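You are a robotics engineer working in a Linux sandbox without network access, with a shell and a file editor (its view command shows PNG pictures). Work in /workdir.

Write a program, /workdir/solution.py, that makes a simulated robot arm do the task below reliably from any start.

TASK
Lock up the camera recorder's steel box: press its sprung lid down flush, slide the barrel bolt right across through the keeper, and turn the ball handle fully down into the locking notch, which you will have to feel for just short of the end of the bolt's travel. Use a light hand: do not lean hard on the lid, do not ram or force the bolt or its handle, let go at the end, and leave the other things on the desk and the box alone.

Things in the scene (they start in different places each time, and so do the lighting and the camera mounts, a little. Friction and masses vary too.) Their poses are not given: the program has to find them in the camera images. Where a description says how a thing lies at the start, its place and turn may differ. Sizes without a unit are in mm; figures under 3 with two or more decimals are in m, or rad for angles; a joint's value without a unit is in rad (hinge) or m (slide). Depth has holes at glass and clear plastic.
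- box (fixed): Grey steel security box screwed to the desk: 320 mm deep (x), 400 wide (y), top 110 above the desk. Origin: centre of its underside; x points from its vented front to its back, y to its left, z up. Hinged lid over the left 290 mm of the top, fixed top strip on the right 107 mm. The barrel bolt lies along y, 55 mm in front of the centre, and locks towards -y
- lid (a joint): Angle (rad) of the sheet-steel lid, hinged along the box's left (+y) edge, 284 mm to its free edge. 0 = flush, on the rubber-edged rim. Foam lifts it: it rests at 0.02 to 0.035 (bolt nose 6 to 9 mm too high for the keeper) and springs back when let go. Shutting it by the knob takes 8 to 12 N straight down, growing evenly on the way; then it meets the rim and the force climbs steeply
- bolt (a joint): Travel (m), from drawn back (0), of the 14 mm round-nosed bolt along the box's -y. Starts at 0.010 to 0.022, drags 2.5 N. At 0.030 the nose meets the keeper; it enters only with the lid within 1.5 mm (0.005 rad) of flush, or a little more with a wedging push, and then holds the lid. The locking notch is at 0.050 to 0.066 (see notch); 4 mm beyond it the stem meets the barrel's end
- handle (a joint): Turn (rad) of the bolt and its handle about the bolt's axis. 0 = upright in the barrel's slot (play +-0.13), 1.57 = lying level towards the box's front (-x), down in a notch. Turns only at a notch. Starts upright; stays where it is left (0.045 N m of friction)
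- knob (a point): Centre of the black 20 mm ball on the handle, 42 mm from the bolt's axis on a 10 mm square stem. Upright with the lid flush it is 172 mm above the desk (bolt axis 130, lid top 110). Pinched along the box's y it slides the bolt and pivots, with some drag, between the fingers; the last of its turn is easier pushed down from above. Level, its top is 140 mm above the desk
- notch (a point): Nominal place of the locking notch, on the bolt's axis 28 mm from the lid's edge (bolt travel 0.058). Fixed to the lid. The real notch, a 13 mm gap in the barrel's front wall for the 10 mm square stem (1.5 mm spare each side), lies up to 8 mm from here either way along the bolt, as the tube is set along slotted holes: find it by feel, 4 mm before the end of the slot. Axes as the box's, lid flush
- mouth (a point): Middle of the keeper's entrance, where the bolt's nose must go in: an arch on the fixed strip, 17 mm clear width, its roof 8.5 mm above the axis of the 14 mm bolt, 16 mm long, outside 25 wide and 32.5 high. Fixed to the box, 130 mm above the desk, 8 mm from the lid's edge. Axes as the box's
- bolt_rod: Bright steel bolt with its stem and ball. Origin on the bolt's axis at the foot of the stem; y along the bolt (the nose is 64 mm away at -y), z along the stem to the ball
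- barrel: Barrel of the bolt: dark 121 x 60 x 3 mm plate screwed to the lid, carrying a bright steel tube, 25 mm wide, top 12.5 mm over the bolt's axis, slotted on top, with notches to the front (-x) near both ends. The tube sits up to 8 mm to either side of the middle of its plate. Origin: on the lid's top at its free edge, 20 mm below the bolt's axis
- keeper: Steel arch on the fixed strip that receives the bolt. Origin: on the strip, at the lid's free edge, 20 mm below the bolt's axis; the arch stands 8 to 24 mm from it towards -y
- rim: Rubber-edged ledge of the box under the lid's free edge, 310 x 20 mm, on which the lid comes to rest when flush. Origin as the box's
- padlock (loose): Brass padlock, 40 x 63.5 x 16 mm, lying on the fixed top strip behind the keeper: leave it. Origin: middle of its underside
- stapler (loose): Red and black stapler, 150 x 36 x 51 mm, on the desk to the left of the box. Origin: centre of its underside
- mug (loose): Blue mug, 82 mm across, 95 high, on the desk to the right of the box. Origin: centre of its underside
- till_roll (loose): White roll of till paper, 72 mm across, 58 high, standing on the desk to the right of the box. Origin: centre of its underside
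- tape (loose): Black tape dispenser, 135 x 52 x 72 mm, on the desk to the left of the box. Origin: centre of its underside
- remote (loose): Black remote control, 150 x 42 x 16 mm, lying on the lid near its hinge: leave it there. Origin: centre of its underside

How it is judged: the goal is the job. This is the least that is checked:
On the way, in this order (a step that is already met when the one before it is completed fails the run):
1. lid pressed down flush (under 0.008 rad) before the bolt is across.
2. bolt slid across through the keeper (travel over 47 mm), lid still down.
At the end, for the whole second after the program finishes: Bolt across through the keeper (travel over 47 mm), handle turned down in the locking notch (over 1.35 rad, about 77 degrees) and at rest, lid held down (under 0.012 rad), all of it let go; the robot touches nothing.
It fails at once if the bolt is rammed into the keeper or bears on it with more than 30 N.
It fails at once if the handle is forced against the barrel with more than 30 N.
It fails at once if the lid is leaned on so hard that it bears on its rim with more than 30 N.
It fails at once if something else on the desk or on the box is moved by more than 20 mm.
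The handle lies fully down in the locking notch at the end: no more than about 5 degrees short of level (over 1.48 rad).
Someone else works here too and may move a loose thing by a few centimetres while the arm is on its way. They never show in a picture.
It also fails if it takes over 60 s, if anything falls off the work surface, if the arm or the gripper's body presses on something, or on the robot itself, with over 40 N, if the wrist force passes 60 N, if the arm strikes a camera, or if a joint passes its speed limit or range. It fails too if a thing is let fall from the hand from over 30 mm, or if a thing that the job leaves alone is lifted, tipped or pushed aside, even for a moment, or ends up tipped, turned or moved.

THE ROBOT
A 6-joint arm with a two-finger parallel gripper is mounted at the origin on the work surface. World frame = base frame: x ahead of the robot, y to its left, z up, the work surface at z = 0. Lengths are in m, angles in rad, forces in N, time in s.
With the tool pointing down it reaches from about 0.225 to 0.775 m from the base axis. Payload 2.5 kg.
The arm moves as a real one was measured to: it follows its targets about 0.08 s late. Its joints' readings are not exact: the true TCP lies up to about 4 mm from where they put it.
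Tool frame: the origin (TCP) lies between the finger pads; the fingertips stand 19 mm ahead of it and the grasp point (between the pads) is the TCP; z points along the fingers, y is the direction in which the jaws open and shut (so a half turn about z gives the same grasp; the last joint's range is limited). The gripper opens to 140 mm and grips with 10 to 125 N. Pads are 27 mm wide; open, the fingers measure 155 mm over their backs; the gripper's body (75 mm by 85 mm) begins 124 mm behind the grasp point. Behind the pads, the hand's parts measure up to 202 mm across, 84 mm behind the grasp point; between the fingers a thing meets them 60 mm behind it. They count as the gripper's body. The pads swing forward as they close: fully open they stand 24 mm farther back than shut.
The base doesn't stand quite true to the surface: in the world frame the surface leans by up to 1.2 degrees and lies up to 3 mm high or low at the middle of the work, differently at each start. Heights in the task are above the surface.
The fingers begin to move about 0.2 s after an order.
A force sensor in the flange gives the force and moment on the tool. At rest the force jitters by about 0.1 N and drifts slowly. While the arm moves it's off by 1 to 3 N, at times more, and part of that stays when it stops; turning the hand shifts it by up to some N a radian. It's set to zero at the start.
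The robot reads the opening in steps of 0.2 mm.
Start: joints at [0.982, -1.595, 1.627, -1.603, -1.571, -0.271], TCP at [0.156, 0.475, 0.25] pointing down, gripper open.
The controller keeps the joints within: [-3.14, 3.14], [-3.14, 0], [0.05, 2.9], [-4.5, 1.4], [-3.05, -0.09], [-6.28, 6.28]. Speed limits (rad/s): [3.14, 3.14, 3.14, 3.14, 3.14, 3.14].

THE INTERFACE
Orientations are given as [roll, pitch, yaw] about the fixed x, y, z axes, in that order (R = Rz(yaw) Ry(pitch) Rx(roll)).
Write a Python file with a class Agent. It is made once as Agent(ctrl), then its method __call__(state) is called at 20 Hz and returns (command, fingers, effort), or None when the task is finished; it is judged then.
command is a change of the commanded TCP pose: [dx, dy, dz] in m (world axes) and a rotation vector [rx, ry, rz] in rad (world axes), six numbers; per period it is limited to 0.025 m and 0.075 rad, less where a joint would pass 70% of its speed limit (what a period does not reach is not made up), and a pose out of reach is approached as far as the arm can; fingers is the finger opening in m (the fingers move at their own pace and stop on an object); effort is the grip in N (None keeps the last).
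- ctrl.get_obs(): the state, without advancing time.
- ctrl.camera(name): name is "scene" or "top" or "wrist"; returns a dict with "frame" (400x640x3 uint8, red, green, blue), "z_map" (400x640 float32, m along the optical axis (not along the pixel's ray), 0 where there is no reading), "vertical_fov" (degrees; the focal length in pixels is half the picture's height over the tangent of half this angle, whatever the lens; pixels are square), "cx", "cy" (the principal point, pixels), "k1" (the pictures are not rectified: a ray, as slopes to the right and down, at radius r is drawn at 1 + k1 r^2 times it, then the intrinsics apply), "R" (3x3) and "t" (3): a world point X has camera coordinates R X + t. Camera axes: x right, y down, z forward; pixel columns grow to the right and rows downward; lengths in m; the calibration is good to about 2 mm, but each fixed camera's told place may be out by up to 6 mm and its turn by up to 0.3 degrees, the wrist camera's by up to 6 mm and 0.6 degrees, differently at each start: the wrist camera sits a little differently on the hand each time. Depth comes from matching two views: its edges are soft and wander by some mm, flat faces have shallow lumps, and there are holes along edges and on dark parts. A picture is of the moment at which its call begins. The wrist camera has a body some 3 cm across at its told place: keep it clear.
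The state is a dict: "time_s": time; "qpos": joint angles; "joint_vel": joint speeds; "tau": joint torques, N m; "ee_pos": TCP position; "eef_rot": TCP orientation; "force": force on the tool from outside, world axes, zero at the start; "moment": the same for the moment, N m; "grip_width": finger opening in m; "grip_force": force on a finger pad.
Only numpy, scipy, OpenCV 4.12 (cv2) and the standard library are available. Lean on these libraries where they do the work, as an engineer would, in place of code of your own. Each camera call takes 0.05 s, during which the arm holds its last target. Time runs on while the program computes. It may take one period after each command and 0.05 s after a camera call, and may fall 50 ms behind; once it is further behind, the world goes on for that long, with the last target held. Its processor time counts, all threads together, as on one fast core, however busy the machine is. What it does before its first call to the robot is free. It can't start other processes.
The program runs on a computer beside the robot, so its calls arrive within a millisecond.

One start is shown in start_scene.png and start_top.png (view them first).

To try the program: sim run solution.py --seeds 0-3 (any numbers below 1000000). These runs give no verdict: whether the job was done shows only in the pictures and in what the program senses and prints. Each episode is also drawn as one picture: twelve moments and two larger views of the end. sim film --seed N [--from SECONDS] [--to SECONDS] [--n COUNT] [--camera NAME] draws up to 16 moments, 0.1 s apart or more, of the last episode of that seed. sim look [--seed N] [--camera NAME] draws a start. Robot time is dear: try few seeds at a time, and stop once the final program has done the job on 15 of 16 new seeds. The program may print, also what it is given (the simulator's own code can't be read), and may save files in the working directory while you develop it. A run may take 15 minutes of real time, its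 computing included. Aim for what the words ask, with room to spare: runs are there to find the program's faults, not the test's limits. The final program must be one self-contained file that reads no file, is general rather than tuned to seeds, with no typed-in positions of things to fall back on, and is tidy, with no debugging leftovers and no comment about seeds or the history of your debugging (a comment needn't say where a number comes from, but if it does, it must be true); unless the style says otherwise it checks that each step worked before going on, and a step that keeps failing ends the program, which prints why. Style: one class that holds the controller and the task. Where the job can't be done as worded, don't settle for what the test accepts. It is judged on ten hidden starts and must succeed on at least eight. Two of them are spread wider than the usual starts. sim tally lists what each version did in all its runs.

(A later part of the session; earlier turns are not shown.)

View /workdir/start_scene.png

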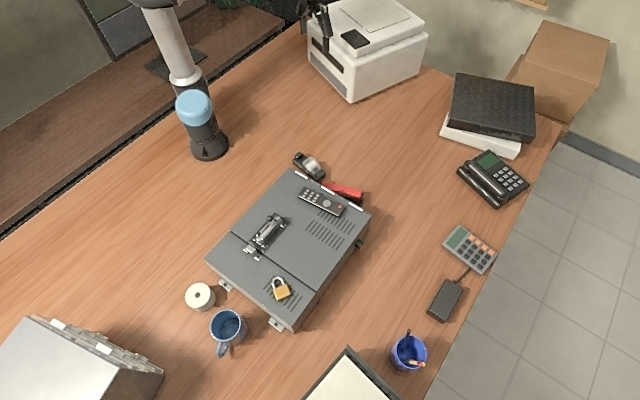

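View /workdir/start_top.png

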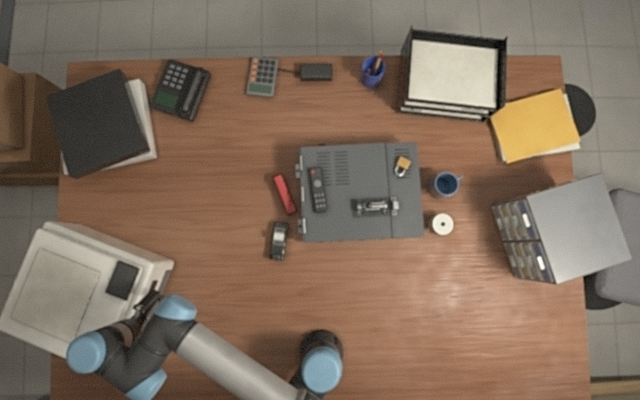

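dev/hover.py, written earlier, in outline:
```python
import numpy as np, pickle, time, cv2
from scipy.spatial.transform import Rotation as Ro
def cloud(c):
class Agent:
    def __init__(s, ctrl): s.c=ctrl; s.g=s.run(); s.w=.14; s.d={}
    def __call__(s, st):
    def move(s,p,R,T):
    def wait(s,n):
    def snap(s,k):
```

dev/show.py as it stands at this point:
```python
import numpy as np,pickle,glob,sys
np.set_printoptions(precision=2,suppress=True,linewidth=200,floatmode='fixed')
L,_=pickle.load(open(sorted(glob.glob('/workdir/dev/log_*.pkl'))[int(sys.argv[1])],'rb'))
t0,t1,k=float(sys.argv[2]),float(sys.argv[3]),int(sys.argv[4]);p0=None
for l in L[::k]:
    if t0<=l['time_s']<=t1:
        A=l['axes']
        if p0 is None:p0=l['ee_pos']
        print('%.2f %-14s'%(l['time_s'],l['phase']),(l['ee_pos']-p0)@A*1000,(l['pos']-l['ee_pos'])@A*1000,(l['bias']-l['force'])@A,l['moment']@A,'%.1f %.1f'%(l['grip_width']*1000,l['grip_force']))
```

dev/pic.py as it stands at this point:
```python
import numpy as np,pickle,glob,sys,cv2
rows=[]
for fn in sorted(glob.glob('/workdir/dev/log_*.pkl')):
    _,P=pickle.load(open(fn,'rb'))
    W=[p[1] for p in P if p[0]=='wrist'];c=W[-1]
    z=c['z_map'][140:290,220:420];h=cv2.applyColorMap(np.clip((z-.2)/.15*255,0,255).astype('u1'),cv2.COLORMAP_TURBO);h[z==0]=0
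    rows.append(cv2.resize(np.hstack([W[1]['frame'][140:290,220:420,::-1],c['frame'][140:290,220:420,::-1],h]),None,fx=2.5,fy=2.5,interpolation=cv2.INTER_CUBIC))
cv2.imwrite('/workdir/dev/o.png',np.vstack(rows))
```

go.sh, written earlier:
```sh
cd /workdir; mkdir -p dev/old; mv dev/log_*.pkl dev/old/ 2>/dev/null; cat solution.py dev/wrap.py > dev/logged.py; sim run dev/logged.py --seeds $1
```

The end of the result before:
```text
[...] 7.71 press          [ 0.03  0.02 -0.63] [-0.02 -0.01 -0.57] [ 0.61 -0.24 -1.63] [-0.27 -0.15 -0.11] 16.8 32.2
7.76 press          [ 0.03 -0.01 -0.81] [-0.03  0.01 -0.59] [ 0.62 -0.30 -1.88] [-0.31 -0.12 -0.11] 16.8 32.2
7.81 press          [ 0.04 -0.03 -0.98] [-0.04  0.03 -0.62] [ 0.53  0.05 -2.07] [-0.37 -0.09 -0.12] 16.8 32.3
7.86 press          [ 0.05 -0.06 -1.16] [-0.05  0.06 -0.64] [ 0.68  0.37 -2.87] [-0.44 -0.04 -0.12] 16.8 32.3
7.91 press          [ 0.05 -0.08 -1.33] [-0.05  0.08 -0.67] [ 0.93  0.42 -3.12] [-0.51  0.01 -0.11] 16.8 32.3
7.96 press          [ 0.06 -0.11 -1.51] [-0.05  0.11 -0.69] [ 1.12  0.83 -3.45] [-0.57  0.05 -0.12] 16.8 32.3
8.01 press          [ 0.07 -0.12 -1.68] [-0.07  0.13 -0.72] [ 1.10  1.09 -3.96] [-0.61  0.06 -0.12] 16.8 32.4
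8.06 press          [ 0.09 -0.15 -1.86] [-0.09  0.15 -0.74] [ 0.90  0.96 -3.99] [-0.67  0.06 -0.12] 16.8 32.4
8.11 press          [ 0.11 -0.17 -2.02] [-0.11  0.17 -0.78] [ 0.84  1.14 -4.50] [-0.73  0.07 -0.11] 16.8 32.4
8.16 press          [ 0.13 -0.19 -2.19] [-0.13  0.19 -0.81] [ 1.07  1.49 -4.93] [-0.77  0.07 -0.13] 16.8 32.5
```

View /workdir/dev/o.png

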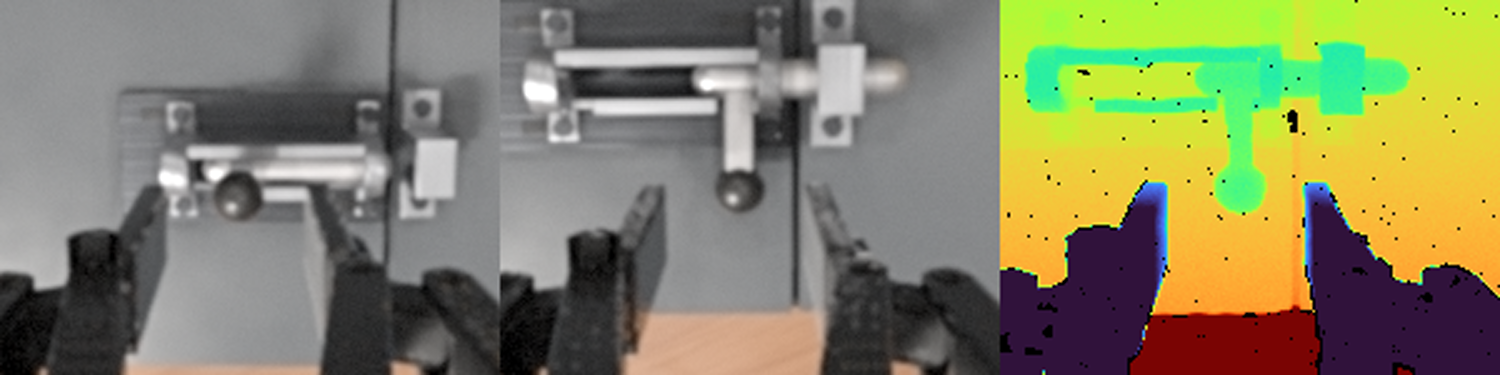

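```bash
cd /workdir; cat > solution.py <<'E'
"""Lock the recorder's box: press the lid flush, slide the bolt across, turn its handle down.

A fixed camera finds the box and the wrist camera finds the ball; all that follows is done by feel.
Lengths are in m, forces in N and angles in rad.
"""
import cv2
import numpy as np
from scipy.optimize import least_squares
from scipy.spatial.transform import Rotation

DT = 0.05
X, Y, Z = np.eye(3)

# The box and its bolt, along the box's axes.
BOX_SIZE = np.array([0.320, 0.400])
BOX_TOP = 0.110
KNOB_START = np.array([-0.055, -0.020, 0.179])  # from the box's origin, lid sprung and bolt undone
BALL_RADIUS = 0.010
HANDLE = 0.042  # bolt's axis to ball's centre
AXIS_HEIGHT = 0.020  # lid to bolt's axis
NOTCH_FROM_END = 0.004
SLIDE_RANGE = (0.027, 0.066)  # the barrel's end is met within this slide, the keeper's mouth sooner

# The hand.
PAD_HALF_WIDTH = 0.0135
TIP = 0.019  # fingertips ahead of the TCP
PINCH_DEPTH = 0.010  # fingertips past the ball's centre
OPEN = 0.045
FIRM_GRIP = 30.0
LIGHT_GRIP = 12.0
TRAVEL_HEIGHT = 0.36
LOOK_HEIGHT = 0.060  # TCP over the ball

# Touch. The stem levers a force on the ball several times over onto the barrel, hence the low limits.
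YIELD_GAIN = 1.5e-5  # m per period for each N of error
RIM_LOAD = 4.0
PRESS_LIMIT = 20.0
SLIDE_LIMIT = 8.0
TURN_LIMIT = 5.5
SEAT_FORCES = (4.0, 5.0, 6.0)


class Agent:
    """The task is one generator, which yields a command for every control period."""

    def __init__(self, ctrl):
        self.ctrl = ctrl
        self.state = None
        self.pos = None  # commanded TCP position
        self.rot = None  # commanded TCP orientation
        self.fingers = OPEN
        self.effort = LIGHT_GRIP
        self.axes = np.eye(3)  # the box's axes, as columns
        self.bias = np.zeros(3)
        self.script = self.run()

    def __call__(self, state):
        self.state = state
        return next(self.script, None)

    # ---------------------------------------------------------------- the task

    def run(self):
        self.pos = self.state["ee_pos"].copy()
        self.rot = Rotation.from_euler("xyz", self.state["eef_rot"])
        try:
            ball = yield from self.approach()
            yield from self.take_ball(ball)
            load = yield from self.press_lid()
            yield from self.slide_bolt(load)
            notch = yield from self.back_to_notch(load)
            yield from self.hand_lid_to_keeper()
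            yield from self.turn_handle(notch)
            yield from self.seat_handle()
            print("Locked.")
        except RuntimeError as why:
            print(f"Stopped: {why}")
            yield from self.let_go()

    def approach(self):
        """Bring the hand over the ball, jaws along the bolt, and return the ball's rough place."""
        box = self.find_box("top") or self.find_box("scene")
        if box is None:
            raise RuntimeError("neither fixed camera shows the box")
        origin, self.axes = box
        ball = origin + self.axes @ KNOB_START
        down = Rotation.from_matrix(self.axes) * Rotation.from_euler("x", np.pi)
        yield from self.move(np.r_[self.pos[:2], TRAVEL_HEIGHT], 0.15)
        yield from self.move(np.r_[ball[:2], TRAVEL_HEIGHT], 0.25, down)
        return ball

    def take_ball(self, ball):
        """Pinch the ball firmly near the fingertips."""
        for _ in range(3):
            ball, _ = yield from self.look_at_ball(ball, 0.030)
            yield from self.move(ball + self.axes @ Z * (TIP + 2 * BALL_RADIUS), 0.06)
            yield from self.move(ball + self.axes @ Z * (TIP - PINCH_DEPTH), 0.04)
            if (yield from self.pinch(FIRM_GRIP)):
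                return
            yield from self.let_go()
        raise RuntimeError("the fingers keep missing the ball")

    def press_lid(self):
        """Press until the force climbs steeply at the rim; return the load that keeps the lid there."""
        start, trail = self.tcp()[2], []
        while True:
            depth, force = start - self.tcp()[2], -self.push()[2]
            trail.append((depth, force))
            foam = min(f for d, f in trail if d > depth - 0.0003)
            if foam > 5.0 and force > foam + 3.0:
                return foam + RIM_LOAD
            if force > PRESS_LIMIT or depth > 0.015:
                raise RuntimeError("the lid did not come down on its rim")
            yield from self.step(-0.0025 * DT * Z)

    def slide_bolt(self, load):
        """Slide the bolt, lid held down, until the stem rests against the barrel's end."""
        start = self.tcp()[1]
        yield from self.settle(load, 0.3)
        for _ in range(4):
            while -self.push()[1] < SLIDE_LIMIT:
                if start - self.tcp()[1] > SLIDE_RANGE[1] or not self.holding():
                    raise RuntimeError("the ball slipped from the fingers during the slide")
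                yield from self.step(-0.007 * DT * Y + self.comply(Z, -load))
            yield from self.wait(0.25)
            if start - self.tcp()[1] < SLIDE_RANGE[0]:
                yield from self.shift_bolt(self.tcp()[1] + 0.003, load)
                load = min(load + 2.0, PRESS_LIMIT)
                yield from self.settle(load, 0.5)
            elif -self.push()[1] > SLIDE_LIMIT - 1.0:
                return
        raise RuntimeError("the bolt will not go through the keeper")

    def back_to_notch(self, load):
        """Draw the bolt back to the notch, counting from where the hand's flex is gone; return that y."""
        for _ in range(round(2.0 / DT)):
            if self.push()[1] > 0:
                notch = self.tcp()[1] + NOTCH_FROM_END
                yield from self.shift_bolt(notch, load)
                return notch
            yield from self.step(0.003 * DT * Y + self.comply(Z, -load))
        raise RuntimeError("the bolt will not come off the barrel's end")

    def hand_lid_to_keeper(self):
        """Take the load off the lid, see that the bolt holds it, and change to a light pinch."""
        flush = self.tcp()[2]
        yield from self.settle(0.0, 1.5)
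        if self.tcp()[2] - flush > 0.0035:
            raise RuntimeError("the lid sprang back: the bolt is not in the keeper")
        self.fingers = 3 * BALL_RADIUS
        yield from self.wait(0.4)
        if not (yield from self.pinch(LIGHT_GRIP)):
            raise RuntimeError("the ball was lost while changing grip")

    def turn_handle(self, notch):
        """Turn the handle most of the way down, feeling to either side if the stem meets the wall."""
        pivot = self.tcp() - HANDLE * Z
        for offset in (0.0015, -0.0015, 0.003, -0.003, None):
            if (yield from self.swing(pivot, 1.35)) > 1.0:
                return
            yield from self.swing(pivot, 0.0)
            if offset is not None:
                yield from self.shift_bolt(notch + offset, 0.0)
                yield from self.settle(0.0, 0.4)
        raise RuntimeError("the handle will not turn: no notch was found")

    def seat_handle(self):
        """Push the ball down from above with shut fingers, then check the lock with the camera."""
        up = self.axes @ Z
        ball = self.state["ee_pos"] - (TIP - PINCH_DEPTH) * up
        yield from self.let_go()
        ball, _ = yield from self.look_at_ball(ball, 0.015)
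        for force in SEAT_FORCES:
            self.fingers = 0.0
            yield from self.wait(0.4)
            yield from self.move(ball + (BALL_RADIUS + TIP + 0.007) * up, 0.04)
            yield from self.tare()
            floor = self.tcp()[2] - 0.035
            while -self.push()[2] < force and self.tcp()[2] > floor:
                speed = 0.004 if -self.push()[2] < 0.8 else 0.002
                yield from self.step(-speed * DT * Z)
            yield from self.move(self.pos + 0.015 * up, 0.04)
            self.fingers = OPEN
            ball, cloud = yield from self.look_at_ball(ball, 0.015)
            angle, gap = self.measure_lock(ball, cloud)
            if gap > 0.0035:
                raise RuntimeError(f"the lid stands {gap * 1000:.1f} mm above the fixed strip")
            if angle > 1.51:
                print(f"Handle seen at {angle:.2f} rad, lid {gap * 1000:.1f} mm above the strip.")
                return
        raise RuntimeError(f"the handle stays at {angle:.2f} rad, short of level")

    # ---------------------------------------------------------------- handling the ball

    def pinch(self, effort):
        yield from self.tare()
        self.fingers, self.effort = 0.0, effort
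        yield from self.wait(0.7)
        return self.holding()

    def holding(self):
        return self.state["grip_force"] > self.effort / 3 and 0.014 < self.state["grip_width"] < 0.023

    def let_go(self):
        self.fingers = OPEN
        yield from self.wait(0.5)
        yield from self.move(self.pos + self.axes @ Z * (LOOK_HEIGHT - TIP + PINCH_DEPTH), 0.06)

    def settle(self, load, seconds):
        """Bear down with the given load while giving way along the bolt."""
        for _ in range(round(seconds / DT)):
            yield from self.step(self.comply(Z, -load) + self.comply(Y, 0.0))

    def shift_bolt(self, goal, load):
        """Slide the bolt slowly until the TCP's y reaches the goal or the bolt resists."""
        way = np.sign(goal - self.tcp()[1])
        while way * (goal - self.tcp()[1]) > 0 and way * self.push()[1] < SLIDE_LIMIT + 2.0:
            yield from self.step(way * 0.003 * DT * Y + self.comply(Z, -load))

    def swing(self, pivot, goal):
        """Carry the ball round the bolt's axis to the goal angle or a stop; return the angle reached."""
        way = None
        while True:
            arm = self.tcp() - pivot
            angle = np.arctan2(-arm[0], arm[2])
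            way = way or np.sign(goal - angle)
            radial = np.array([-np.sin(angle), 0, np.cos(angle)])
            tangent = way * np.cross(radial, Y)
            if way * (goal - angle) <= 0 or self.push() @ tangent > TURN_LIMIT:
                return angle
            if not self.holding():
                raise RuntimeError("the ball slipped from the fingers during the turn")
            speed = 0.006 if way > 0 and angle < 0.3 else 0.014
            yield from self.step(speed * DT * tangent + self.comply(radial, 0.0) + self.comply(Y, 0.0))

    # ---------------------------------------------------------------- moving and feeling

    def step(self, shift=(0, 0, 0), turn=(0, 0, 0)):
        """One period: shift the target along the box's axes and turn it about the world's."""
        shift = self.axes @ shift
        self.pos = self.pos + shift
        self.rot = Rotation.from_rotvec(turn) * self.rot
        yield np.r_[shift, turn], self.fingers, self.effort

    def wait(self, seconds):
        for _ in range(round(seconds / DT)):
            yield from self.step()

    def move(self, goal, speed, rot=None):
        """Move smoothly along a straight line to a world position, at the given mean speed."""
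        shift = (goal - self.pos) @ self.axes
        turn = np.zeros(3) if rot is None else (rot * self.rot.inv()).as_rotvec()
        seconds = max(np.linalg.norm(shift) / speed, np.linalg.norm(turn) / 0.7, 0.2)
        for share in np.diff(0.5 - 0.5 * np.cos(np.linspace(0, np.pi, round(seconds / DT) + 1))):
            yield from self.step(shift * share, turn * share)

    def tare(self):
        yield from self.wait(0.2)
        readings = []
        for _ in range(5):
            yield from self.step()
            readings.append(self.state["force"])
        self.bias = np.mean(readings, axis=0)

    def tcp(self):
        """The TCP's position along the box's axes."""
        return self.state["ee_pos"] @ self.axes

    def push(self):
        """The force with which the hand pushes, along the box's axes."""
        return (self.bias - self.state["force"]) @ self.axes

    def comply(self, direction, force):
        """The shift that brings the push along a direction towards the wanted force."""
        return direction * np.clip(YIELD_GAIN * (force - self.push() @ direction), -0.0003, 0.0003)

    # ---------------------------------------------------------------- seeing

    def points(self, name):
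        """A camera's depth readings as world points."""
        cam = self.ctrl.camera(name)
        depth = cam["z_map"]
        focal = depth.shape[0] / 2 / np.tan(np.radians(cam["vertical_fov"]) / 2)
        matrix = np.array([[focal, 0, cam["cx"]], [0, focal, cam["cy"]], [0, 0, 1]])
        v, u = np.nonzero(depth)
        pixels = np.c_[u, v].astype(np.float32)[:, None]
        rays = cv2.undistortPoints(pixels, matrix, np.array([cam["k1"], 0, 0, 0]))[:, 0]
        return (np.c_[rays, np.ones(len(rays))] * depth[v, u, None] - cam["t"]) @ cam["R"]

    @staticmethod
    def within(points, centre, reach):
        return points[(np.abs(points - centre) < reach).all(axis=1)]

    def find_box(self, name):
        """The box's origin and axes as a fixed camera shows them, or None."""
        cloud = self.points(name)
        raised = cloud[np.abs(cloud[:, 2] - BOX_TOP - 0.01) < 0.03, :2]
        score, yaw, centre = self.match_outline(raised)
        if score < 0.6:
            return None

        # The straight front and back edges give the exact yaw.
        turn = Rotation.from_euler("z", yaw).as_matrix()[:2, :2]
        top = self.within((raised - centre) @ turn, 0, BOX_SIZE / 2 + [0.015, -0.02])
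        band = np.floor(top[:, 1] / 0.02)
        bands = np.unique(band)
        edges = [np.percentile(top[band == b, 0], [0, 100]) for b in bands]
        yaw -= np.arctan(np.polyfit(bands * 0.02, edges, 1)[0].mean())

        desk = self.within(cloud, [*centre, 0], [0.35, 0.35, 0.02])[::5]
        plane = least_squares(lambda p: (desk[:, :2] - centre) @ p[:2] + p[2] - desk[:, 2],
                              np.zeros(3), loss="cauchy", f_scale=0.002).x
        origin = np.r_[centre, plane[2]]
        lean = Rotation.from_rotvec([plane[1], -plane[0], 0])

        # The outline fits either way round: the bolt, standing above the lid, tells front from back.
        options = [(lean * Rotation.from_euler("z", yaw + half)).as_matrix() for half in (0, np.pi)]
        bolt = [len(self.within((cloud - origin) @ axes, KNOB_START - 0.02 * (Y + Z), [0.025, 0.06, 0.03]))
                for axes in options]
        return (origin, options[np.argmax(bolt)]) if max(bolt) > 20 else None

    @staticmethod
    def match_outline(points):
        """Score (up to 1), yaw and centre of the box-sized rectangle that is best filled and clear around."""
        cell, corner, shape = 0.005, np.array([0.0, -0.7]), (220, 280)
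        grid = np.histogram2d(*((points - corner) / cell).T, bins=shape, range=[(0, n) for n in shape])[0]
        grid = cv2.morphologyEx((grid > 0).astype(np.float32), cv2.MORPH_CLOSE, np.ones((3, 3)))
        offsets = np.moveaxis(np.mgrid[-60:61, -60:61], 0, -1) * cell
        matches = []
        for yaw in np.radians(np.arange(-90, 90, 3)):
            turn = Rotation.from_euler("z", yaw).as_matrix()[:2, :2]
            outside = (np.abs(offsets @ turn) - BOX_SIZE / 2).max(axis=-1)
            top, margin = outside < 0, (outside >= 0) & (outside < 0.025)
            score = cv2.filter2D(grid, -1, top / top.sum() - margin / margin.sum(), borderType=cv2.BORDER_CONSTANT)
            index = np.array(np.unravel_index(score.argmax(), shape))
            matches.append((score.max(), yaw, corner + (index + 0.5) * cell))
        return max(matches, key=lambda match: match[0])

    def look_at_ball(self, expected, reach):
        """Hover over the ball's expected place; return its centre and the points it was found among."""
        for aside in (0.0, 0.012, -0.012):
            yield from self.move(expected + self.axes @ [aside, 0, LOOK_HEIGHT], 0.12)
            yield from self.wait(0.35)
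            cloud = self.wrist_points()
            ball = self.fit_ball(self.within(cloud, expected @ self.axes, [reach, reach, 0.022]))
            if ball is not None:
                return self.axes @ ball, cloud
        raise RuntimeError("the wrist camera does not show the ball")

    def wrist_points(self):
        """Points below the open hand, along the box's axes, corrected so that the pads appear where they are."""
        tool = Rotation.from_euler("xyz", self.state["eef_rot"]).as_matrix()
        cloud = (self.points("wrist") - self.state["ee_pos"]) @ tool
        pads = self.within(cloud, -0.005 * Z, [0.025, OPEN / 2 + 0.016, 0.012])
        if len(pads) < 100:
            return np.empty((0, 3))
        side = np.percentile(pads[:, 0], 80)
        faces = pads[np.abs(pads[:, 0] - side + 0.012) < 0.008, 1]
        left, right = faces[faces < 0], faces[faces > 0]
        if min(len(left), len(right)) < 5:
            return np.empty((0, 3))
        cloud -= [side - PAD_HALF_WIDTH, (np.median(left) + np.median(right)) / 2, 0]
        return (cloud[cloud[:, 2] > TIP + 0.008] @ tool.T + self.state["ee_pos"]) @ self.axes

    @staticmethod
    def fit_ball(points):
        """The centre of the ball that is the highest solid thing among the points, or None."""
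        if len(points) < 100:
            return None
        cap = points[np.abs(points[:, 2] - np.sort(points[:, 2])[-40]) < 0.003]
        guess = np.median(cap, axis=0) - 0.8 * BALL_RADIUS * Z
        cap = points[(np.linalg.norm(points - guess, axis=1) < 1.4 * BALL_RADIUS)
                     & (points[:, 2] > guess[2] + 0.4 * BALL_RADIUS)]
        if len(cap) < 40:
            return None
        fit = least_squares(lambda centre: np.linalg.norm(cap - centre, axis=1) - BALL_RADIUS,
                            guess, loss="cauchy", f_scale=0.0007)
        return fit.x if np.median(np.abs(fit.fun)) < 0.001 else None

    def measure_lock(self, ball, cloud):
        """The handle's turn, from the ball's height over the lid, and the lid's height over the strip."""
        cloud = cloud - ball @ self.axes
        lid = self.within(cloud, [-0.005, 0.005, -0.03], [0.012, 0.022, 0.018])
        strip = self.within(cloud, [-0.005, -0.055, -0.03], [0.012, 0.015, 0.018])
        if min(len(lid), len(strip)) < 20:
            raise RuntimeError("the wrist camera does not show the lid beside the ball")
        lid, strip = np.median(lid[:, 2]), np.median(strip[:, 2])
        return np.arccos((-lid - AXIS_HEIGHT) / HANDLE), lid - strip
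E
cat > dev/sum.py <<'E'
import numpy as np,pickle,glob,sys,itertools
sys.path.insert(0,'/workdir')
np.set_printoptions(precision=1,suppress=True,linewidth=200,floatmode='fixed')
for i,fn in enumerate(sorted(glob.glob('/workdir/dev/log_*.pkl'))):
    L,P=pickle.load(open(fn,'rb'));A=L[-1]['axes'];print('==',i,'T %.1f'%L[-1]['time_s'],'yaw %.0f'%np.degrees(np.arctan2(A[1,0],A[0,0])),L[-1]['ee_pos']*1000)
    for ph,g in itertools.groupby(L,key=lambda l:l['phase']):
        g=list(g)
        if any(k in ph for k in('approach','look','tare','let_go','move')) or not ph:continue
        F=np.array([(l['bias']-l['force'])@A for l in g]);d=(g[-1]['ee_pos']-g[0]['ee_pos'])@A*1000
        print('  %5.1f %-32s'%(g[0]['time_s'],ph),'d',d,'min',F.min(0),'max',F.max(0),'w %.1f %.0f'%(g[-1]['grip_width']*1000,g[-1]['grip_force']))
E
python3 - <<'E'
import sys,glob,pickle,numpy as np
sys.path.insert(0,'/workdir/dev')
from hover import cloud
for fn in glob.glob('/workdir/dev/hov_*.pkl'):
    d=pickle.load(open(fn,'rb'));P=cloud(d['top']);print(np.percentile(P[240:290,30:120,2],[50,90,99]))
E
bash dev/go.sh 0-2; python3 dev/sum.py
```

```text
[0.27816522 0.28351164 0.28703786]
[0.26542525 0.27119933 1.46029859]
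[0.27696832 0.28160921 0.28516104]
seed 0: ran (44.12 s, 0.92 s of it while the program computed)
  peaks (forces smoothed over 0.04 s; joint_speed as a share of its limit): {'wrist_N': 18.76, 'joint_speed': 0.32}
  printed:
    Handle seen at 1.70 rad, lid 1.8 mm above the strip.
    Locked.
seed 1: ran (42.38 s, 1.13 s of it while the program computed)
  peaks (forces smoothed over 0.04 s; joint_speed as a share of its limit): {'wrist_N': 17.82, 'joint_speed': 0.26}
  printed:
    Handle seen at 1.71 rad, lid 1.2 mm above the strip.
    Locked.
seed 2: ran (43.18 s, 0.88 s of it while the program computed)
  peaks (forces smoothed over 0.04 s; joint_speed as a share of its limit): {'wrist_N': 17.95, 'joint_speed': 0.33}
  printed:
    Handle seen at 1.71 rad, lid 1.1 mm above the strip.
    Locked.
seed 0 drawn, picture: /workdir/pics/film_8_0.png
seed 1 drawn, picture: /workdir/pics/film_8_1.png
seed 2 drawn, picture: /workdir/pics/film_8_2.png
3 run
== 0 T 41.7 yaw -18 [456.5 -99.2 194.5]
    7.0 take_ball/pinch/wait             d [0.0 0.0 0.0] min [-0.1 -0.8 -0.4] max [0.4 0.3 0.3] w 17.0 32
    7.7 press_lid                        d [ 0.6 -0.4 -4.8] min [  0.2  -1.1 -12.2] max [ 1.2  2.9 -0.2] w 17.0 33
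   10.1 slide_bolt/settle                d [ 0.1 -0.1 -0.0] min [  0.3   2.3 -13.7] max [  0.7   2.6 -12.5] w 17.0 33
   10.4 slide_bolt                       d [ -0.1 -45.0   0.1] min [ -0.6  -7.7 -13.9] max [  1.4   2.1 -12.7] w 17.0 33
   17.1 slide_bolt/wait                  d [-0.0 -0.1  0.0] min [  0.4 -11.2 -14.0] max [  0.7  -9.8 -13.8] w 17.0 33
   17.4 back_to_notch                    d [ 0.0  0.8 -0.0] min [  0.0 -11.3 -14.0] max [  0.7  -0.6 -12.5] w 17.0 33
   18.2 back_to_notch/shift_bolt         d [ 0.0  3.9 -0.0] min [  0.2   0.0 -13.3] max [  0.9   2.6 -12.6] w 17.0 33
   19.7 hand_lid_to_keeper/settle        d [-0.4  0.1  1.6] min [ -1.5   0.1 -13.0] max [ 0.7  2.5 -1.6] w 17.0 32
   21.2 hand_lid_to_keeper/wait          d [-0.3  0.1 -0.2] min [-1.2 -0.4 -1.5] max [0.2 0.6 0.4] w 29.9 0
   22.1 hand_lid_to_keeper/pinch/wait    d [ 0.0 -0.2  0.1] min [-0.2 -0.7 -0.8] max [0.4 1.4 0.1] w 18.2 15
   22.8 turn_handle/swing                d [-43.7  -0.2 -31.8] min [-3.2 -0.8 -3.2] max [0.2 1.5 0.1] w 18.2 15
   30.2 seat_handle/wait                 d [0.0 0.0 0.0] min [ 0.2  0.4 -0.3] max [0.4 0.8 0.2] w 10.1 0
   32.0 seat_handle                      d [ -0.1   0.0 -19.8] min [-0.3 -0.3 -4.0] max [2.8 1.0 0.3] w 0.0 2
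== 1 T 42.6 yaw -25 [ 462.7 -116.9  200.4]
    7.1 take_ball/pinch/wait             d [ 0.0 -0.1  0.0] min [-0.2 -0.1 -0.7] max [0.3 0.4 0.2] w 17.0 32
    7.8 press_lid                        d [ 0.6 -0.2 -5.8] min [ -0.1   0.3 -13.9] max [ 1.4  3.6 -0.6] w 17.0 33
   10.7 slide_bolt/settle                d [ 0.1 -0.1 -0.0] min [  0.9   2.7 -16.0] max [  1.3   3.2 -15.3] w 17.0 33
   11.0 slide_bolt                       d [  0.0 -47.6  -0.0] min [ -0.1  -6.4 -16.0] max [  1.6   2.3 -14.4] w 17.0 33
   18.0 slide_bolt/wait                  d [-0.0 -0.1  0.0] min [  0.3  -9.7 -16.2] max [  0.7  -8.1 -15.6] w 16.8 33
   18.3 back_to_notch                    d [0.0 0.9 0.0] min [  0.1  -9.8 -15.7] max [  0.7  -0.1 -14.6] w 17.0 33
   19.1 back_to_notch/shift_bolt         d [0.0 3.9 0.0] min [  0.3   0.7 -15.6] max [  0.9   3.1 -14.7] w 17.0 33
   20.6 hand_lid_to_keeper/settle        d [-0.5 -0.0  1.7] min [ -1.7   0.4 -15.0] max [-0.1  3.0 -1.3] w 17.0 32
   22.1 hand_lid_to_keeper/wait          d [-0.2  0.0 -0.1] min [-1.7 -0.2 -1.3] max [-0.5  0.7  0.2] w 29.9 0
   22.9 hand_lid_to_keeper/pinch/wait    d [ 0.0 -0.2  0.1] min [-0.1 -0.4 -1.3] max [0.8 1.5 0.3] w 18.2 15
   23.6 turn_handle/swing                d [-40.7  -0.4 -32.7] min [-3.7 -0.7 -2.5] max [0.5 1.4 1.5] w 18.2 15
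   31.0 seat_handle/wait                 d [ 0.0 -0.0  0.0] min [-0.3  0.2 -0.3] max [ 0.2  0.5 -0.1] w 10.1 0
   32.6 seat_handle                      d [ -0.1   0.0 -21.9] min [-0.7 -0.7 -3.6] max [3.0 0.8 0.2] w 0.0 2
== 2 T 41.0 yaw 7 [500.6 112.2 198.5]
    6.5 take_ball/pinch/wait             d [0.0 0.1 0.0] min [-0.2 -1.0 -0.2] max [0.4 0.3 0.3] w 17.0 32
    7.2 press_lid                        d [ 0.4 -0.4 -4.9] min [ -0.2  -0.9 -11.4] max [2.3 3.1 0.1] w 17.0 33
    9.6 slide_bolt/settle                d [ 0.1 -0.1 -0.0] min [  2.0   2.2 -13.5] max [  2.3   2.6 -12.7] w 17.0 33
    9.9 slide_bolt                       d [ -0.0 -44.7   0.2] min [  1.3  -6.5 -14.6] max [  3.1   1.9 -12.9] w 17.0 33
   16.5 slide_bolt/wait                  d [-0.0 -0.1 -0.0] min [  2.3  -9.8 -14.5] max [  2.7  -8.2 -14.1] w 17.0 33
   16.8 back_to_notch                    d [ 0.0  0.9 -0.0] min [  2.2  -9.6 -14.4] max [  2.7  -0.3 -13.2] w 17.0 33
   17.6 back_to_notch/shift_bolt         d [ 0.0  4.0 -0.0] min [  2.0   0.2 -13.9] max [  2.8   3.7 -13.2] w 17.0 33
   19.1 hand_lid_to_keeper/settle        d [-0.3 -0.1  1.6] min [ -0.8   0.6 -13.2] max [ 2.5  3.7 -1.5] w 17.0 32
   20.6 hand_lid_to_keeper/wait          d [-0.2 -0.1 -0.2] min [-0.7  0.7 -1.5] max [0.3 1.4 1.1] w 29.9 0
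   21.5 hand_lid_to_keeper/pinch/wait    d [ 0.0 -0.1  0.0] min [-0.1 -0.2 -0.9] max [0.3 0.8 0.2] w 18.2 15
   22.2 turn_handle/swing                d [-39.7   0.1 -33.0] min [-4.9 -1.0 -2.4] max [0.1 0.9 1.8] w 18.2 15
   29.5 seat_handle/wait                 d [-0.0  0.0  0.0] min [-0.8 -1.5 -0.1] max [-0.3 -1.2  0.4] w 10.1 0
   31.3 seat_handle                      d [ -0.1   0.0 -21.1] min [ 0.1 -0.8 -4.0] max [3.5 0.5 0.5] w 0.0 2
```

```bash
cd /workdir; python3 dev/show.py 0 31.9 41 3;python3 dev/show.py 0 39 40 1;  python3 dev/show.py 2 22 27 3; python3 dev/pic.py; sim film --seed 0 --from 26 --to 43 --n 12 --camera wrist
```

View /workdir/dev/o.png

```text
31.92 seat_handle/tare [0.00 0.00 0.00] [-0.00  0.00  0.00] [ 0.02 -0.22  0.04] [-0.01  0.01 -0.04] 0.0 0.0
32.07 seat_handle    [ 0.01  0.00 -0.13] [-0.01  0.00 -0.46] [-0.12  0.00  0.02] [-0.02  0.01 -0.03] 0.0 0.0
32.22 seat_handle    [-0.00  0.01 -0.72] [-0.00 -0.01 -0.48] [-0.10 -0.02 -0.06] [-0.01 -0.01 -0.03] 0.0 0.0
32.37 seat_handle    [-0.01  0.01 -1.32] [ 0.00 -0.01 -0.47] [-0.33 -0.07  0.01] [-0.02  0.00 -0.04] 0.0 0.0
32.52 seat_handle    [ 0.00  0.00 -1.92] [-0.00 -0.00 -0.47] [ 0.16  0.31 -0.22] [-0.01 -0.00 -0.04] 0.0 0.0
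32.67 seat_handle    [-0.00  0.01 -2.52] [ 0.00 -0.00 -0.48] [ 0.31  0.59 -0.27] [-0.01 -0.01 -0.04] 0.0 0.0
32.82 seat_handle    [-0.00  0.01 -3.12] [ 0.00 -0.01 -0.47] [ 0.16  0.62 -0.21] [-0.01 -0.00 -0.04] 0.0 0.0
32.97 seat_handle    [ 0.00  0.00 -3.72] [-0.00 -0.00 -0.47] [ 0.34  0.32 -0.20] [-0.02  0.00 -0.03] 0.0 0.0
33.12 seat_handle    [-0.00  0.00 -4.32] [-0.00 -0.00 -0.48] [ 0.31  0.40 -0.30] [-0.03 -0.00 -0.05] 0.0 0.0
33.27 seat_handle    [ 0.00  0.00 -4.91] [-0.01 -0.00 -0.39] [ 0.60  0.67 -1.58] [ 0.02  0.11 -0.04] 0.0 0.5
33.42 seat_handle    [-0.06 -0.01 -5.33] [ 0.06  0.01 -0.27] [ 1.30  0.64 -1.86] [ 0.00  0.43 -0.04] 0.0 0.7
33.57 seat_handle    [-0.12  0.01 -5.64] [ 0.12 -0.01 -0.26] [ 2.50  0.47 -1.88] [-0.00  0.64 -0.03] 0.0 0.8
33.72 seat_handle    [-0.11  0.00 -5.94] [ 0.11 -0.00 -0.25] [ 2.04  0.59 -2.13] [-0.02  0.55 -0.02] 0.0 0.8
33.87 seat_handle    [-0.11  0.00 -6.24] [ 0.10 -0.00 -0.26] [ 1.80  0.46 -2.05] [-0.02  0.55 -0.03] 0.0 0.8
34.02 seat_handle    [-0.11 -0.01 -6.54] [ 0.11  0.01 -0.26] [ 1.51  0.88 -2.12] [-0.02  0.54 -0.04] 0.0 0.7
34.17 seat_handle    [-0.11  0.00 -6.84] [ 0.11 -0.00 -0.25] [ 1.54  1.02 -1.89] [-0.02  0.53 -0.03] 0.0 0.7
34.32 seat_handle    [-0.10 -0.00 -7.14] [ 0.10  0.00 -0.26] [ 1.20  0.57 -1.82] [-0.02  0.52 -0.02] 0.0 0.7
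34.47 seat_handle    [-0.11 -0.00 -7.44] [ 0.10  0.01 -0.26] [ 1.04  0.45 -1.58] [-0.02  0.52 -0.01] 0.0 0.7
34.62 seat_handle    [-0.10 -0.00 -7.74] [ 0.10  0.00 -0.25] [ 1.49  0.50 -1.51] [-0.02  0.51 -0.03] 0.0 0.7
34.77 seat_handle    [-0.10 -0.01 -8.04] [ 0.09  0.01 -0.26] [ 1.36  0.40 -1.24] [-0.02  0.50 -0.03] 0.0 0.7
34.92 seat_handle    [-0.10 -0.00 -8.35] [ 0.10  0.01 -0.25] [ 1.44  0.71 -1.32] [-0.01  0.49 -0.02] 0.0 0.7
35.07 seat_handle    [-0.10 -0.00 -8.64] [ 0.09  0.01 -0.26] [ 1.42  0.76 -1.32] [-0.02  0.48 -0.02] 0.0 0.7
35.22 seat_handle    [-0.10  0.00 -8.95] [ 0.09  0.00 -0.25] [ 1.05  0.89 -1.59] [-0.02  0.48 -0.03] 0.0 0.7
35.37 seat_handle    [-0.10 -0.00 -9.24] [ 0.09  0.00 -0.26] [ 1.20  0.76 -1.30] [-0.02  0.48 -0.02] 0.0 0.7
35.52 seat_handle    [-0.09 -0.00 -9.54] [ 0.09  0.00 -0.26] [ 1.19  0.83 -1.47] [-0.02  0.47 -0.03] 0.0 0.7
35.67 seat_handle    [-0.10 -0.01 -9.85] [ 0.09  0.01 -0.25] [ 0.73  0.67 -1.30] [-0.02  0.47 -0.01] 0.0 0.6
35.82 seat_handle    [ -0.09  -0.00 -10.14] [ 0.09  0.00 -0.25] [ 0.88  0.49 -1.44] [-0.02  0.47 -0.02] 0.0 0.6
35.97 seat_handle    [ -0.09  -0.01 -10.44] [ 0.09  0.01 -0.26] [ 0.73  0.43 -1.39] [-0.02  0.46 -0.02] 0.0 0.6
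36.12 seat_handle    [ -0.09  -0.00 -10.75] [ 0.09  0.01 -0.25] [ 1.03  0.14 -1.47] [-0.02  0.46 -0.01] 0.0 0.6
36.27 seat_handle    [ -0.09  -0.01 -11.04] [ 0.08  0.01 -0.26] [ 1.23  0.48 -1.43] [-0.02  0.45 -0.03] 0.0 0.6
36.42 seat_handle    [ -0.09  -0.00 -11.35] [ 0.09  0.01 -0.25] [ 1.35  0.65 -1.55] [-0.01  0.45 -0.04] 0.0 0.6
36.57 seat_handle    [ -0.10  -0.01 -11.65] [ 0.10  0.01 -0.25] [ 1.19  0.66 -1.70] [-0.03  0.46 -0.02] 0.0 0.6
36.72 seat_handle    [ -0.10   0.00 -11.95] [ 0.10  0.00 -0.25] [ 1.29  0.48 -1.51] [-0.02  0.49 -0.03] 0.0 0.6
36.87 seat_handle    [ -0.08  -0.00 -12.25] [ 0.08  0.01 -0.25] [ 0.80  0.42 -1.04] [-0.02  0.43 -0.02] 0.0 0.6
37.02 seat_handle    [ -0.09  -0.00 -12.55] [ 0.08  0.00 -0.25] [ 0.94  0.50 -1.58] [-0.02  0.42 -0.02] 0.0 0.6
37.17 seat_handle    [ -0.09  -0.00 -12.85] [ 0.08  0.00 -0.25] [ 0.95  0.11 -1.40] [-0.02  0.42 -0.02] 0.0 0.6
37.32 seat_handle    [ -0.10  -0.01 -13.15] [ 0.09  0.01 -0.25] [ 1.13  0.14 -1.56] [-0.04  0.48 -0.03] 0.0 0.6
37.47 seat_handle    [ -0.10  -0.00 -13.46] [ 0.10  0.00 -0.24] [ 1.29 -0.05 -1.21] [-0.04  0.45 -0.03] 0.0 0.6
37.62 seat_handle    [ -0.10  -0.01 -13.75] [ 0.10  0.01 -0.25] [ 0.91 -0.13 -2.09] [-0.03  0.43 -0.02] 0.0 0.6
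37.77 seat_handle    [ -0.10  -0.00 -14.05] [ 0.09  0.00 -0.25] [ 0.85  0.03 -1.66] [-0.03  0.46 -0.02] 0.0 0.6
37.92 seat_handle    [ -0.10  -0.00 -14.35] [ 0.10  0.01 -0.25] [ 0.96  0.40 -1.83] [-0.04  0.44 -0.02] 0.0 0.6
38.07 seat_handle    [ -0.10  -0.00 -14.65] [ 0.09  0.00 -0.25] [ 0.66  0.55 -1.82] [-0.03  0.45 -0.02] 0.0 0.6
38.22 seat_handle    [ -0.09  -0.00 -14.95] [ 0.09  0.00 -0.25] [ 1.03  0.64 -1.55] [-0.03  0.45 -0.02] 0.0 0.6
38.37 seat_handle    [ -0.09   0.00 -15.26] [ 0.09  0.00 -0.24] [ 0.92  0.28 -1.56] [-0.02  0.43 -0.02] 0.0 0.5
38.52 seat_handle    [ -0.09   0.00 -15.55] [ 0.09  0.00 -0.25] [ 1.03  0.49 -1.49] [-0.03  0.43 -0.03] 0.0 0.5
38.67 seat_handle    [ -0.09  -0.01 -15.85] [ 0.09  0.01 -0.24] [ 0.88  0.12 -1.52] [-0.03  0.42 -0.03] 0.0 0.5
38.82 seat_handle    [ -0.09  -0.00 -16.15] [ 0.09  0.00 -0.25] [ 1.39 -0.00 -1.72] [-0.04  0.44 -0.03] -0.0 0.5
38.97 seat_handle    [ -0.09  -0.00 -16.46] [ 0.09  0.00 -0.24] [ 1.16  0.06 -1.68] [-0.03  0.40 -0.03] -0.0 0.5
39.12 seat_handle    [ -0.08  -0.00 -16.75] [ 0.08  0.00 -0.25] [ 0.86  0.22 -1.50] [-0.03  0.41 -0.03] 0.0 0.5
39.27 seat_handle    [ -0.09  -0.01 -17.05] [ 0.09  0.01 -0.24] [ 1.26  0.31 -1.26] [-0.03  0.42 -0.03] -0.0 0.5
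39.42 seat_handle    [ -0.09   0.00 -17.36] [ 0.09  0.00 -0.24] [ 1.16  0.45 -1.47] [-0.02  0.41 -0.04] 0.0 0.5
39.57 seat_handle    [ -0.09   0.00 -17.66] [ 0.09  0.00 -0.24] [ 1.15  0.60 -1.14] [-0.01  0.42 -0.03] -0.0 0.5
39.72 seat_handle    [ -0.08   0.01 -17.95] [ 0.08 -0.00 -0.25] [ 0.92  0.81 -1.02] [-0.01  0.41 -0.02] -0.0 0.5
39.87 seat_handle    [ -0.08  -0.00 -18.25] [ 0.08  0.01 -0.25] [ 1.13  0.62 -0.88] [-0.01  0.38 -0.02] -0.0 0.5
40.02 seat_handle    [ -0.08  -0.00 -18.61] [ 0.08  0.01 -0.29] [ 1.48  0.53 -1.49] [-0.02  0.41 -0.03] 0.0 0.5
40.17 seat_handle    [ -0.10   0.01 -18.96] [ 0.10 -0.00 -0.24] [ 1.51  0.65 -1.37] [-0.00  0.49 -0.03] 0.0 0.7
40.32 seat_handle    [ -0.11   0.01 -19.23] [ 0.11 -0.00 -0.27] [ 1.64  0.69 -2.11] [ 0.01  0.65 -0.03] 0.0 1.0
40.47 seat_handle    [ -0.13   0.01 -19.51] [ 0.12 -0.00 -0.29] [ 2.31  0.53 -2.82] [ 0.03  0.81 -0.03] 0.0 1.5
40.62 seat_handle    [ -0.13   0.01 -19.77] [ 0.13 -0.01 -0.33] [ 2.82  0.32 -3.95] [ 0.05  0.97 -0.03] 0.0 1.9
40.77 seat_handle/move [ -0.20   0.02 -19.52] [ 0.20 -0.01  4.06] [ 1.77  0.30 -0.61] [-0.03  0.43 -0.03] 0.0 0.5
40.92 seat_handle/move [ -0.07  -0.01 -13.75] [0.07 0.01 6.45] [-0.56 -0.77  0.94] [-0.01 -0.00 -0.03] 0.0 0.0
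39.02 seat_handle    [0.00 0.00 0.00] [ 0.09  0.01 -0.24] [ 0.92  0.16 -1.57] [-0.03  0.41 -0.02] 0.0 0.5
39.07 seat_handle    [ 0.00  0.00 -0.10] [ 0.08  0.00 -0.25] [ 0.99 -0.15 -1.48] [-0.03  0.42 -0.03] 0.0 0.5
39.12 seat_handle    [ 0.01  0.00 -0.19] [ 0.08  0.00 -0.25] [ 0.86  0.22 -1.50] [-0.03  0.41 -0.03] 0.0 0.5
39.17 seat_handle    [ 0.01 -0.00 -0.29] [ 0.08  0.01 -0.25] [ 1.16  0.04 -1.29] [-0.03  0.42 -0.03] 0.0 0.5
39.22 seat_handle    [ 0.00  0.00 -0.39] [ 0.08  0.00 -0.25] [ 1.33  0.13 -1.50] [-0.03  0.42 -0.03] -0.0 0.5
39.27 seat_handle    [-0.00 -0.00 -0.50] [ 0.09  0.01 -0.24] [ 1.26  0.31 -1.26] [-0.03  0.42 -0.03] -0.0 0.5
39.32 seat_handle    [ 0.00  0.00 -0.60] [ 0.08  0.00 -0.25] [ 1.37  0.27 -1.41] [-0.03  0.43 -0.02] -0.0 0.5
39.37 seat_handle    [ 0.00  0.01 -0.70] [ 0.09 -0.00 -0.24] [ 0.83  0.45 -1.42] [-0.02  0.40 -0.02] 0.0 0.5
39.42 seat_handle    [ 0.00  0.00 -0.81] [ 0.09  0.00 -0.24] [ 1.16  0.45 -1.47] [-0.02  0.41 -0.04] 0.0 0.5
39.47 seat_handle    [ 0.00  0.00 -0.89] [ 0.08  0.00 -0.25] [ 1.13  0.59 -1.10] [-0.03  0.42 -0.03] 0.0 0.5
39.52 seat_handle    [ 0.00  0.00 -1.00] [ 0.08  0.00 -0.24] [ 1.12  0.55 -1.24] [-0.02  0.42 -0.02] 0.0 0.5
39.57 seat_handle    [-0.00  0.01 -1.10] [ 0.09  0.00 -0.24] [ 1.15  0.60 -1.14] [-0.01  0.42 -0.03] -0.0 0.5
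39.62 seat_handle    [ 0.00  0.00 -1.20] [ 0.08  0.00 -0.25] [ 0.84  0.68 -1.19] [-0.02  0.39 -0.03] -0.0 0.5
39.67 seat_handle    [ 0.00  0.01 -1.30] [ 0.09 -0.00 -0.24] [ 1.03  0.93 -1.00] [-0.02  0.41 -0.03] -0.0 0.5
39.72 seat_handle    [ 0.01  0.01 -1.40] [ 0.08 -0.00 -0.25] [ 0.92  0.81 -1.02] [-0.01  0.41 -0.02] -0.0 0.5
39.77 seat_handle    [ 0.00 -0.00 -1.50] [ 0.09  0.01 -0.24] [ 0.91  0.62 -1.06] [-0.03  0.40 -0.02] -0.0 0.5
39.82 seat_handle    [ 0.01  0.00 -1.60] [ 0.08  0.00 -0.25] [ 1.15  0.28 -1.30] [-0.02  0.39 -0.02] -0.0 0.5
39.87 seat_handle    [ 0.01 -0.00 -1.70] [ 0.08  0.01 -0.25] [ 1.13  0.62 -0.88] [-0.01  0.38 -0.02] -0.0 0.5
39.92 seat_handle    [ 0.00  0.00 -1.80] [ 0.08  0.00 -0.34] [ 1.11  0.49 -0.67] [-0.02  0.36 -0.03] -0.0 0.5
39.97 seat_handle    [ 0.01  0.00 -1.90] [ 0.08  0.00 -0.34] [ 1.53  0.68 -1.03] [-0.01  0.41 -0.02] -0.0 0.5
22.12 hand_lid_to_keeper/pinch/wait [0.00 0.00 0.00] [-0.01  0.09 -0.05] [ 0.27  0.60 -0.62] [-0.23  0.08 -0.03] 18.2 14.8
22.27 turn_handle/swing [-0.13 -0.02  0.03] [-0.77  0.08 -0.05] [-1.82  0.91 -0.45] [-0.25 -0.39 -0.03] 18.2 14.8
22.43 turn_handle/swing [-0.94 -0.04  0.02] [-0.87  0.08 -0.07] [-1.77  0.37  0.72] [-0.22 -0.51 -0.02] 18.2 14.7
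22.57 turn_handle/swing [-1.83 -0.05 -0.04] [-0.87  0.08 -0.07] [-1.91 -0.45  0.37] [-0.20 -0.61 -0.02] 18.2 14.7
22.73 turn_handle/swing [-2.72 -0.06 -0.11] [-0.88  0.09 -0.08] [-2.53 -0.04  0.92] [-0.20 -0.70  0.00] 18.2 14.7
22.88 turn_handle/swing [-3.59 -0.06 -0.22] [-0.90  0.10 -0.10] [-2.86 -0.35  0.70] [-0.21 -0.79 -0.00] 18.2 14.7
23.02 turn_handle/swing [-4.46 -0.06 -0.34] [-0.92  0.11 -0.12] [-2.63 -0.42  0.88] [-0.24 -0.88 -0.01] 18.2 14.7
23.18 turn_handle/swing [-5.33 -0.05 -0.49] [-0.94  0.13 -0.14] [-3.20 -0.38  1.13] [-0.28 -0.97 -0.01] 18.2 14.7
23.32 turn_handle/swing [-6.19 -0.04 -0.65] [-0.97  0.13 -0.18] [-3.02 -0.19  1.23] [-0.29 -1.05 -0.01] 18.2 14.6
23.48 turn_handle/swing [-7.05 -0.04 -0.83] [-0.97  0.13 -0.21] [-3.51 -0.15  1.18] [-0.29 -1.06 -0.01] 18.2 14.7
23.62 turn_handle/swing [-7.92 -0.03 -1.05] [-0.98  0.14 -0.22] [-3.47 -0.00  0.80] [-0.29 -1.05 -0.01] 18.2 14.7
23.77 turn_handle/swing [-8.79 -0.03 -1.27] [-0.98  0.14 -0.25] [-3.58 -0.17  0.83] [-0.28 -1.06 -0.02] 18.2 14.7
23.93 turn_handle/swing [-9.64 -0.02 -1.51] [-0.99  0.13 -0.30] [-3.60 -0.01  0.95] [-0.28 -1.05 -0.02] 18.2 14.7
24.07 turn_handle/swing [-10.49  -0.01  -1.78] [-0.98  0.13 -0.32] [-3.20 -0.04  0.97] [-0.26 -1.04 -0.01] 18.2 14.7
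24.23 turn_handle/swing [-11.34  -0.00  -2.06] [-0.99  0.12 -0.34] [-3.13 -0.38  0.41] [-0.25 -1.03 -0.02] 18.2 14.7
24.38 turn_handle/swing [-12.19  -0.00  -2.34] [-0.99  0.13 -0.36] [-3.25 -0.28  0.47] [-0.26 -1.06 -0.01] 18.2 14.7
24.52 turn_handle/swing [-13.29   0.01  -2.75] [-1.86  0.13 -0.68] [-3.85 -0.29  1.06] [-0.25 -1.08 -0.01] 18.2 14.7
24.68 turn_handle/swing [-15.20   0.01  -3.51] [-1.88  0.14 -0.77] [-3.89 -0.31  1.39] [-0.30 -1.18 -0.01] 18.2 14.7
24.82 turn_handle/swing [-17.10   0.01  -4.38] [-1.85  0.15 -0.85] [-4.05 -0.24  1.46] [-0.32 -1.30 -0.02] 18.2 14.6
24.98 turn_handle/swing [-18.95   0.02  -5.34] [-1.83  0.13 -0.94] [-4.34  0.28  1.83] [-0.31 -1.32 -0.02] 18.2 14.6
25.12 turn_handle/swing [-20.74   0.02  -6.41] [-1.80  0.13 -1.03] [-4.60 -0.19  0.97] [-0.27 -1.34 -0.01] 18.2 14.7
25.27 turn_handle/swing [-22.47   0.03  -7.55] [-1.77  0.14 -1.11] [-4.50 -0.39  0.26] [-0.25 -1.36 -0.01] 18.2 14.7
25.43 turn_handle/swing [-24.15   0.04  -8.78] [-1.73  0.14 -1.20] [-3.98 -0.25  0.43] [-0.30 -1.38 -0.02] 18.2 14.7
25.57 turn_handle/swing [-25.77   0.05 -10.09] [-1.69  0.14 -1.29] [-4.28 -0.27  0.43] [-0.27 -1.40 -0.01] 18.2 14.7
25.73 turn_handle/swing [-27.31   0.06 -11.49] [-1.63  0.13 -1.38] [-4.70 -0.13  0.13] [-0.24 -1.32 -0.01] 18.2 14.7
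25.88 turn_handle/swing [-28.80   0.08 -12.96] [-1.58  0.13 -1.45] [-4.44 -0.78 -0.33] [-0.24 -1.27 -0.02] 18.2 14.7
26.02 turn_handle/swing [-30.20   0.09 -14.50] [-1.52  0.14 -1.53] [-4.22  0.09 -0.41] [-0.26 -1.23 -0.02] 18.2 14.7
26.18 turn_handle/swing [-31.54   0.11 -16.11] [-1.45  0.12 -1.59] [-3.53 -0.25 -0.44] [-0.22 -1.16 -0.02] 18.2 14.8
26.32 turn_handle/swing [-32.79   0.11 -17.79] [-1.38  0.13 -1.65] [-4.16 -0.28 -0.97] [-0.23 -1.12 -0.02] 18.2 14.8
26.48 turn_handle/swing [-33.96   0.11 -19.53] [-1.31  0.13 -1.71] [-3.24 -0.39 -0.94] [-0.22 -1.05 -0.03] 18.2 14.8
26.62 turn_handle/swing [-35.06   0.12 -21.32] [-1.24  0.12 -1.75] [-3.01 -0.08 -1.25] [-0.22 -1.02 -0.02] 18.2 14.8
26.77 turn_handle/swing [-36.05   0.12 -23.16] [-1.18  0.11 -1.80] [-2.86  0.22 -2.02] [-0.21 -1.00 -0.02] 18.2 14.8
26.93 turn_handle/swing [-36.97   0.12 -25.03] [-1.11  0.12 -1.85] [-3.07 -0.13 -2.39] [-0.19 -1.03 -0.02] 18.2 14.8
picture: /workdir/pics/part_0_0.png
```

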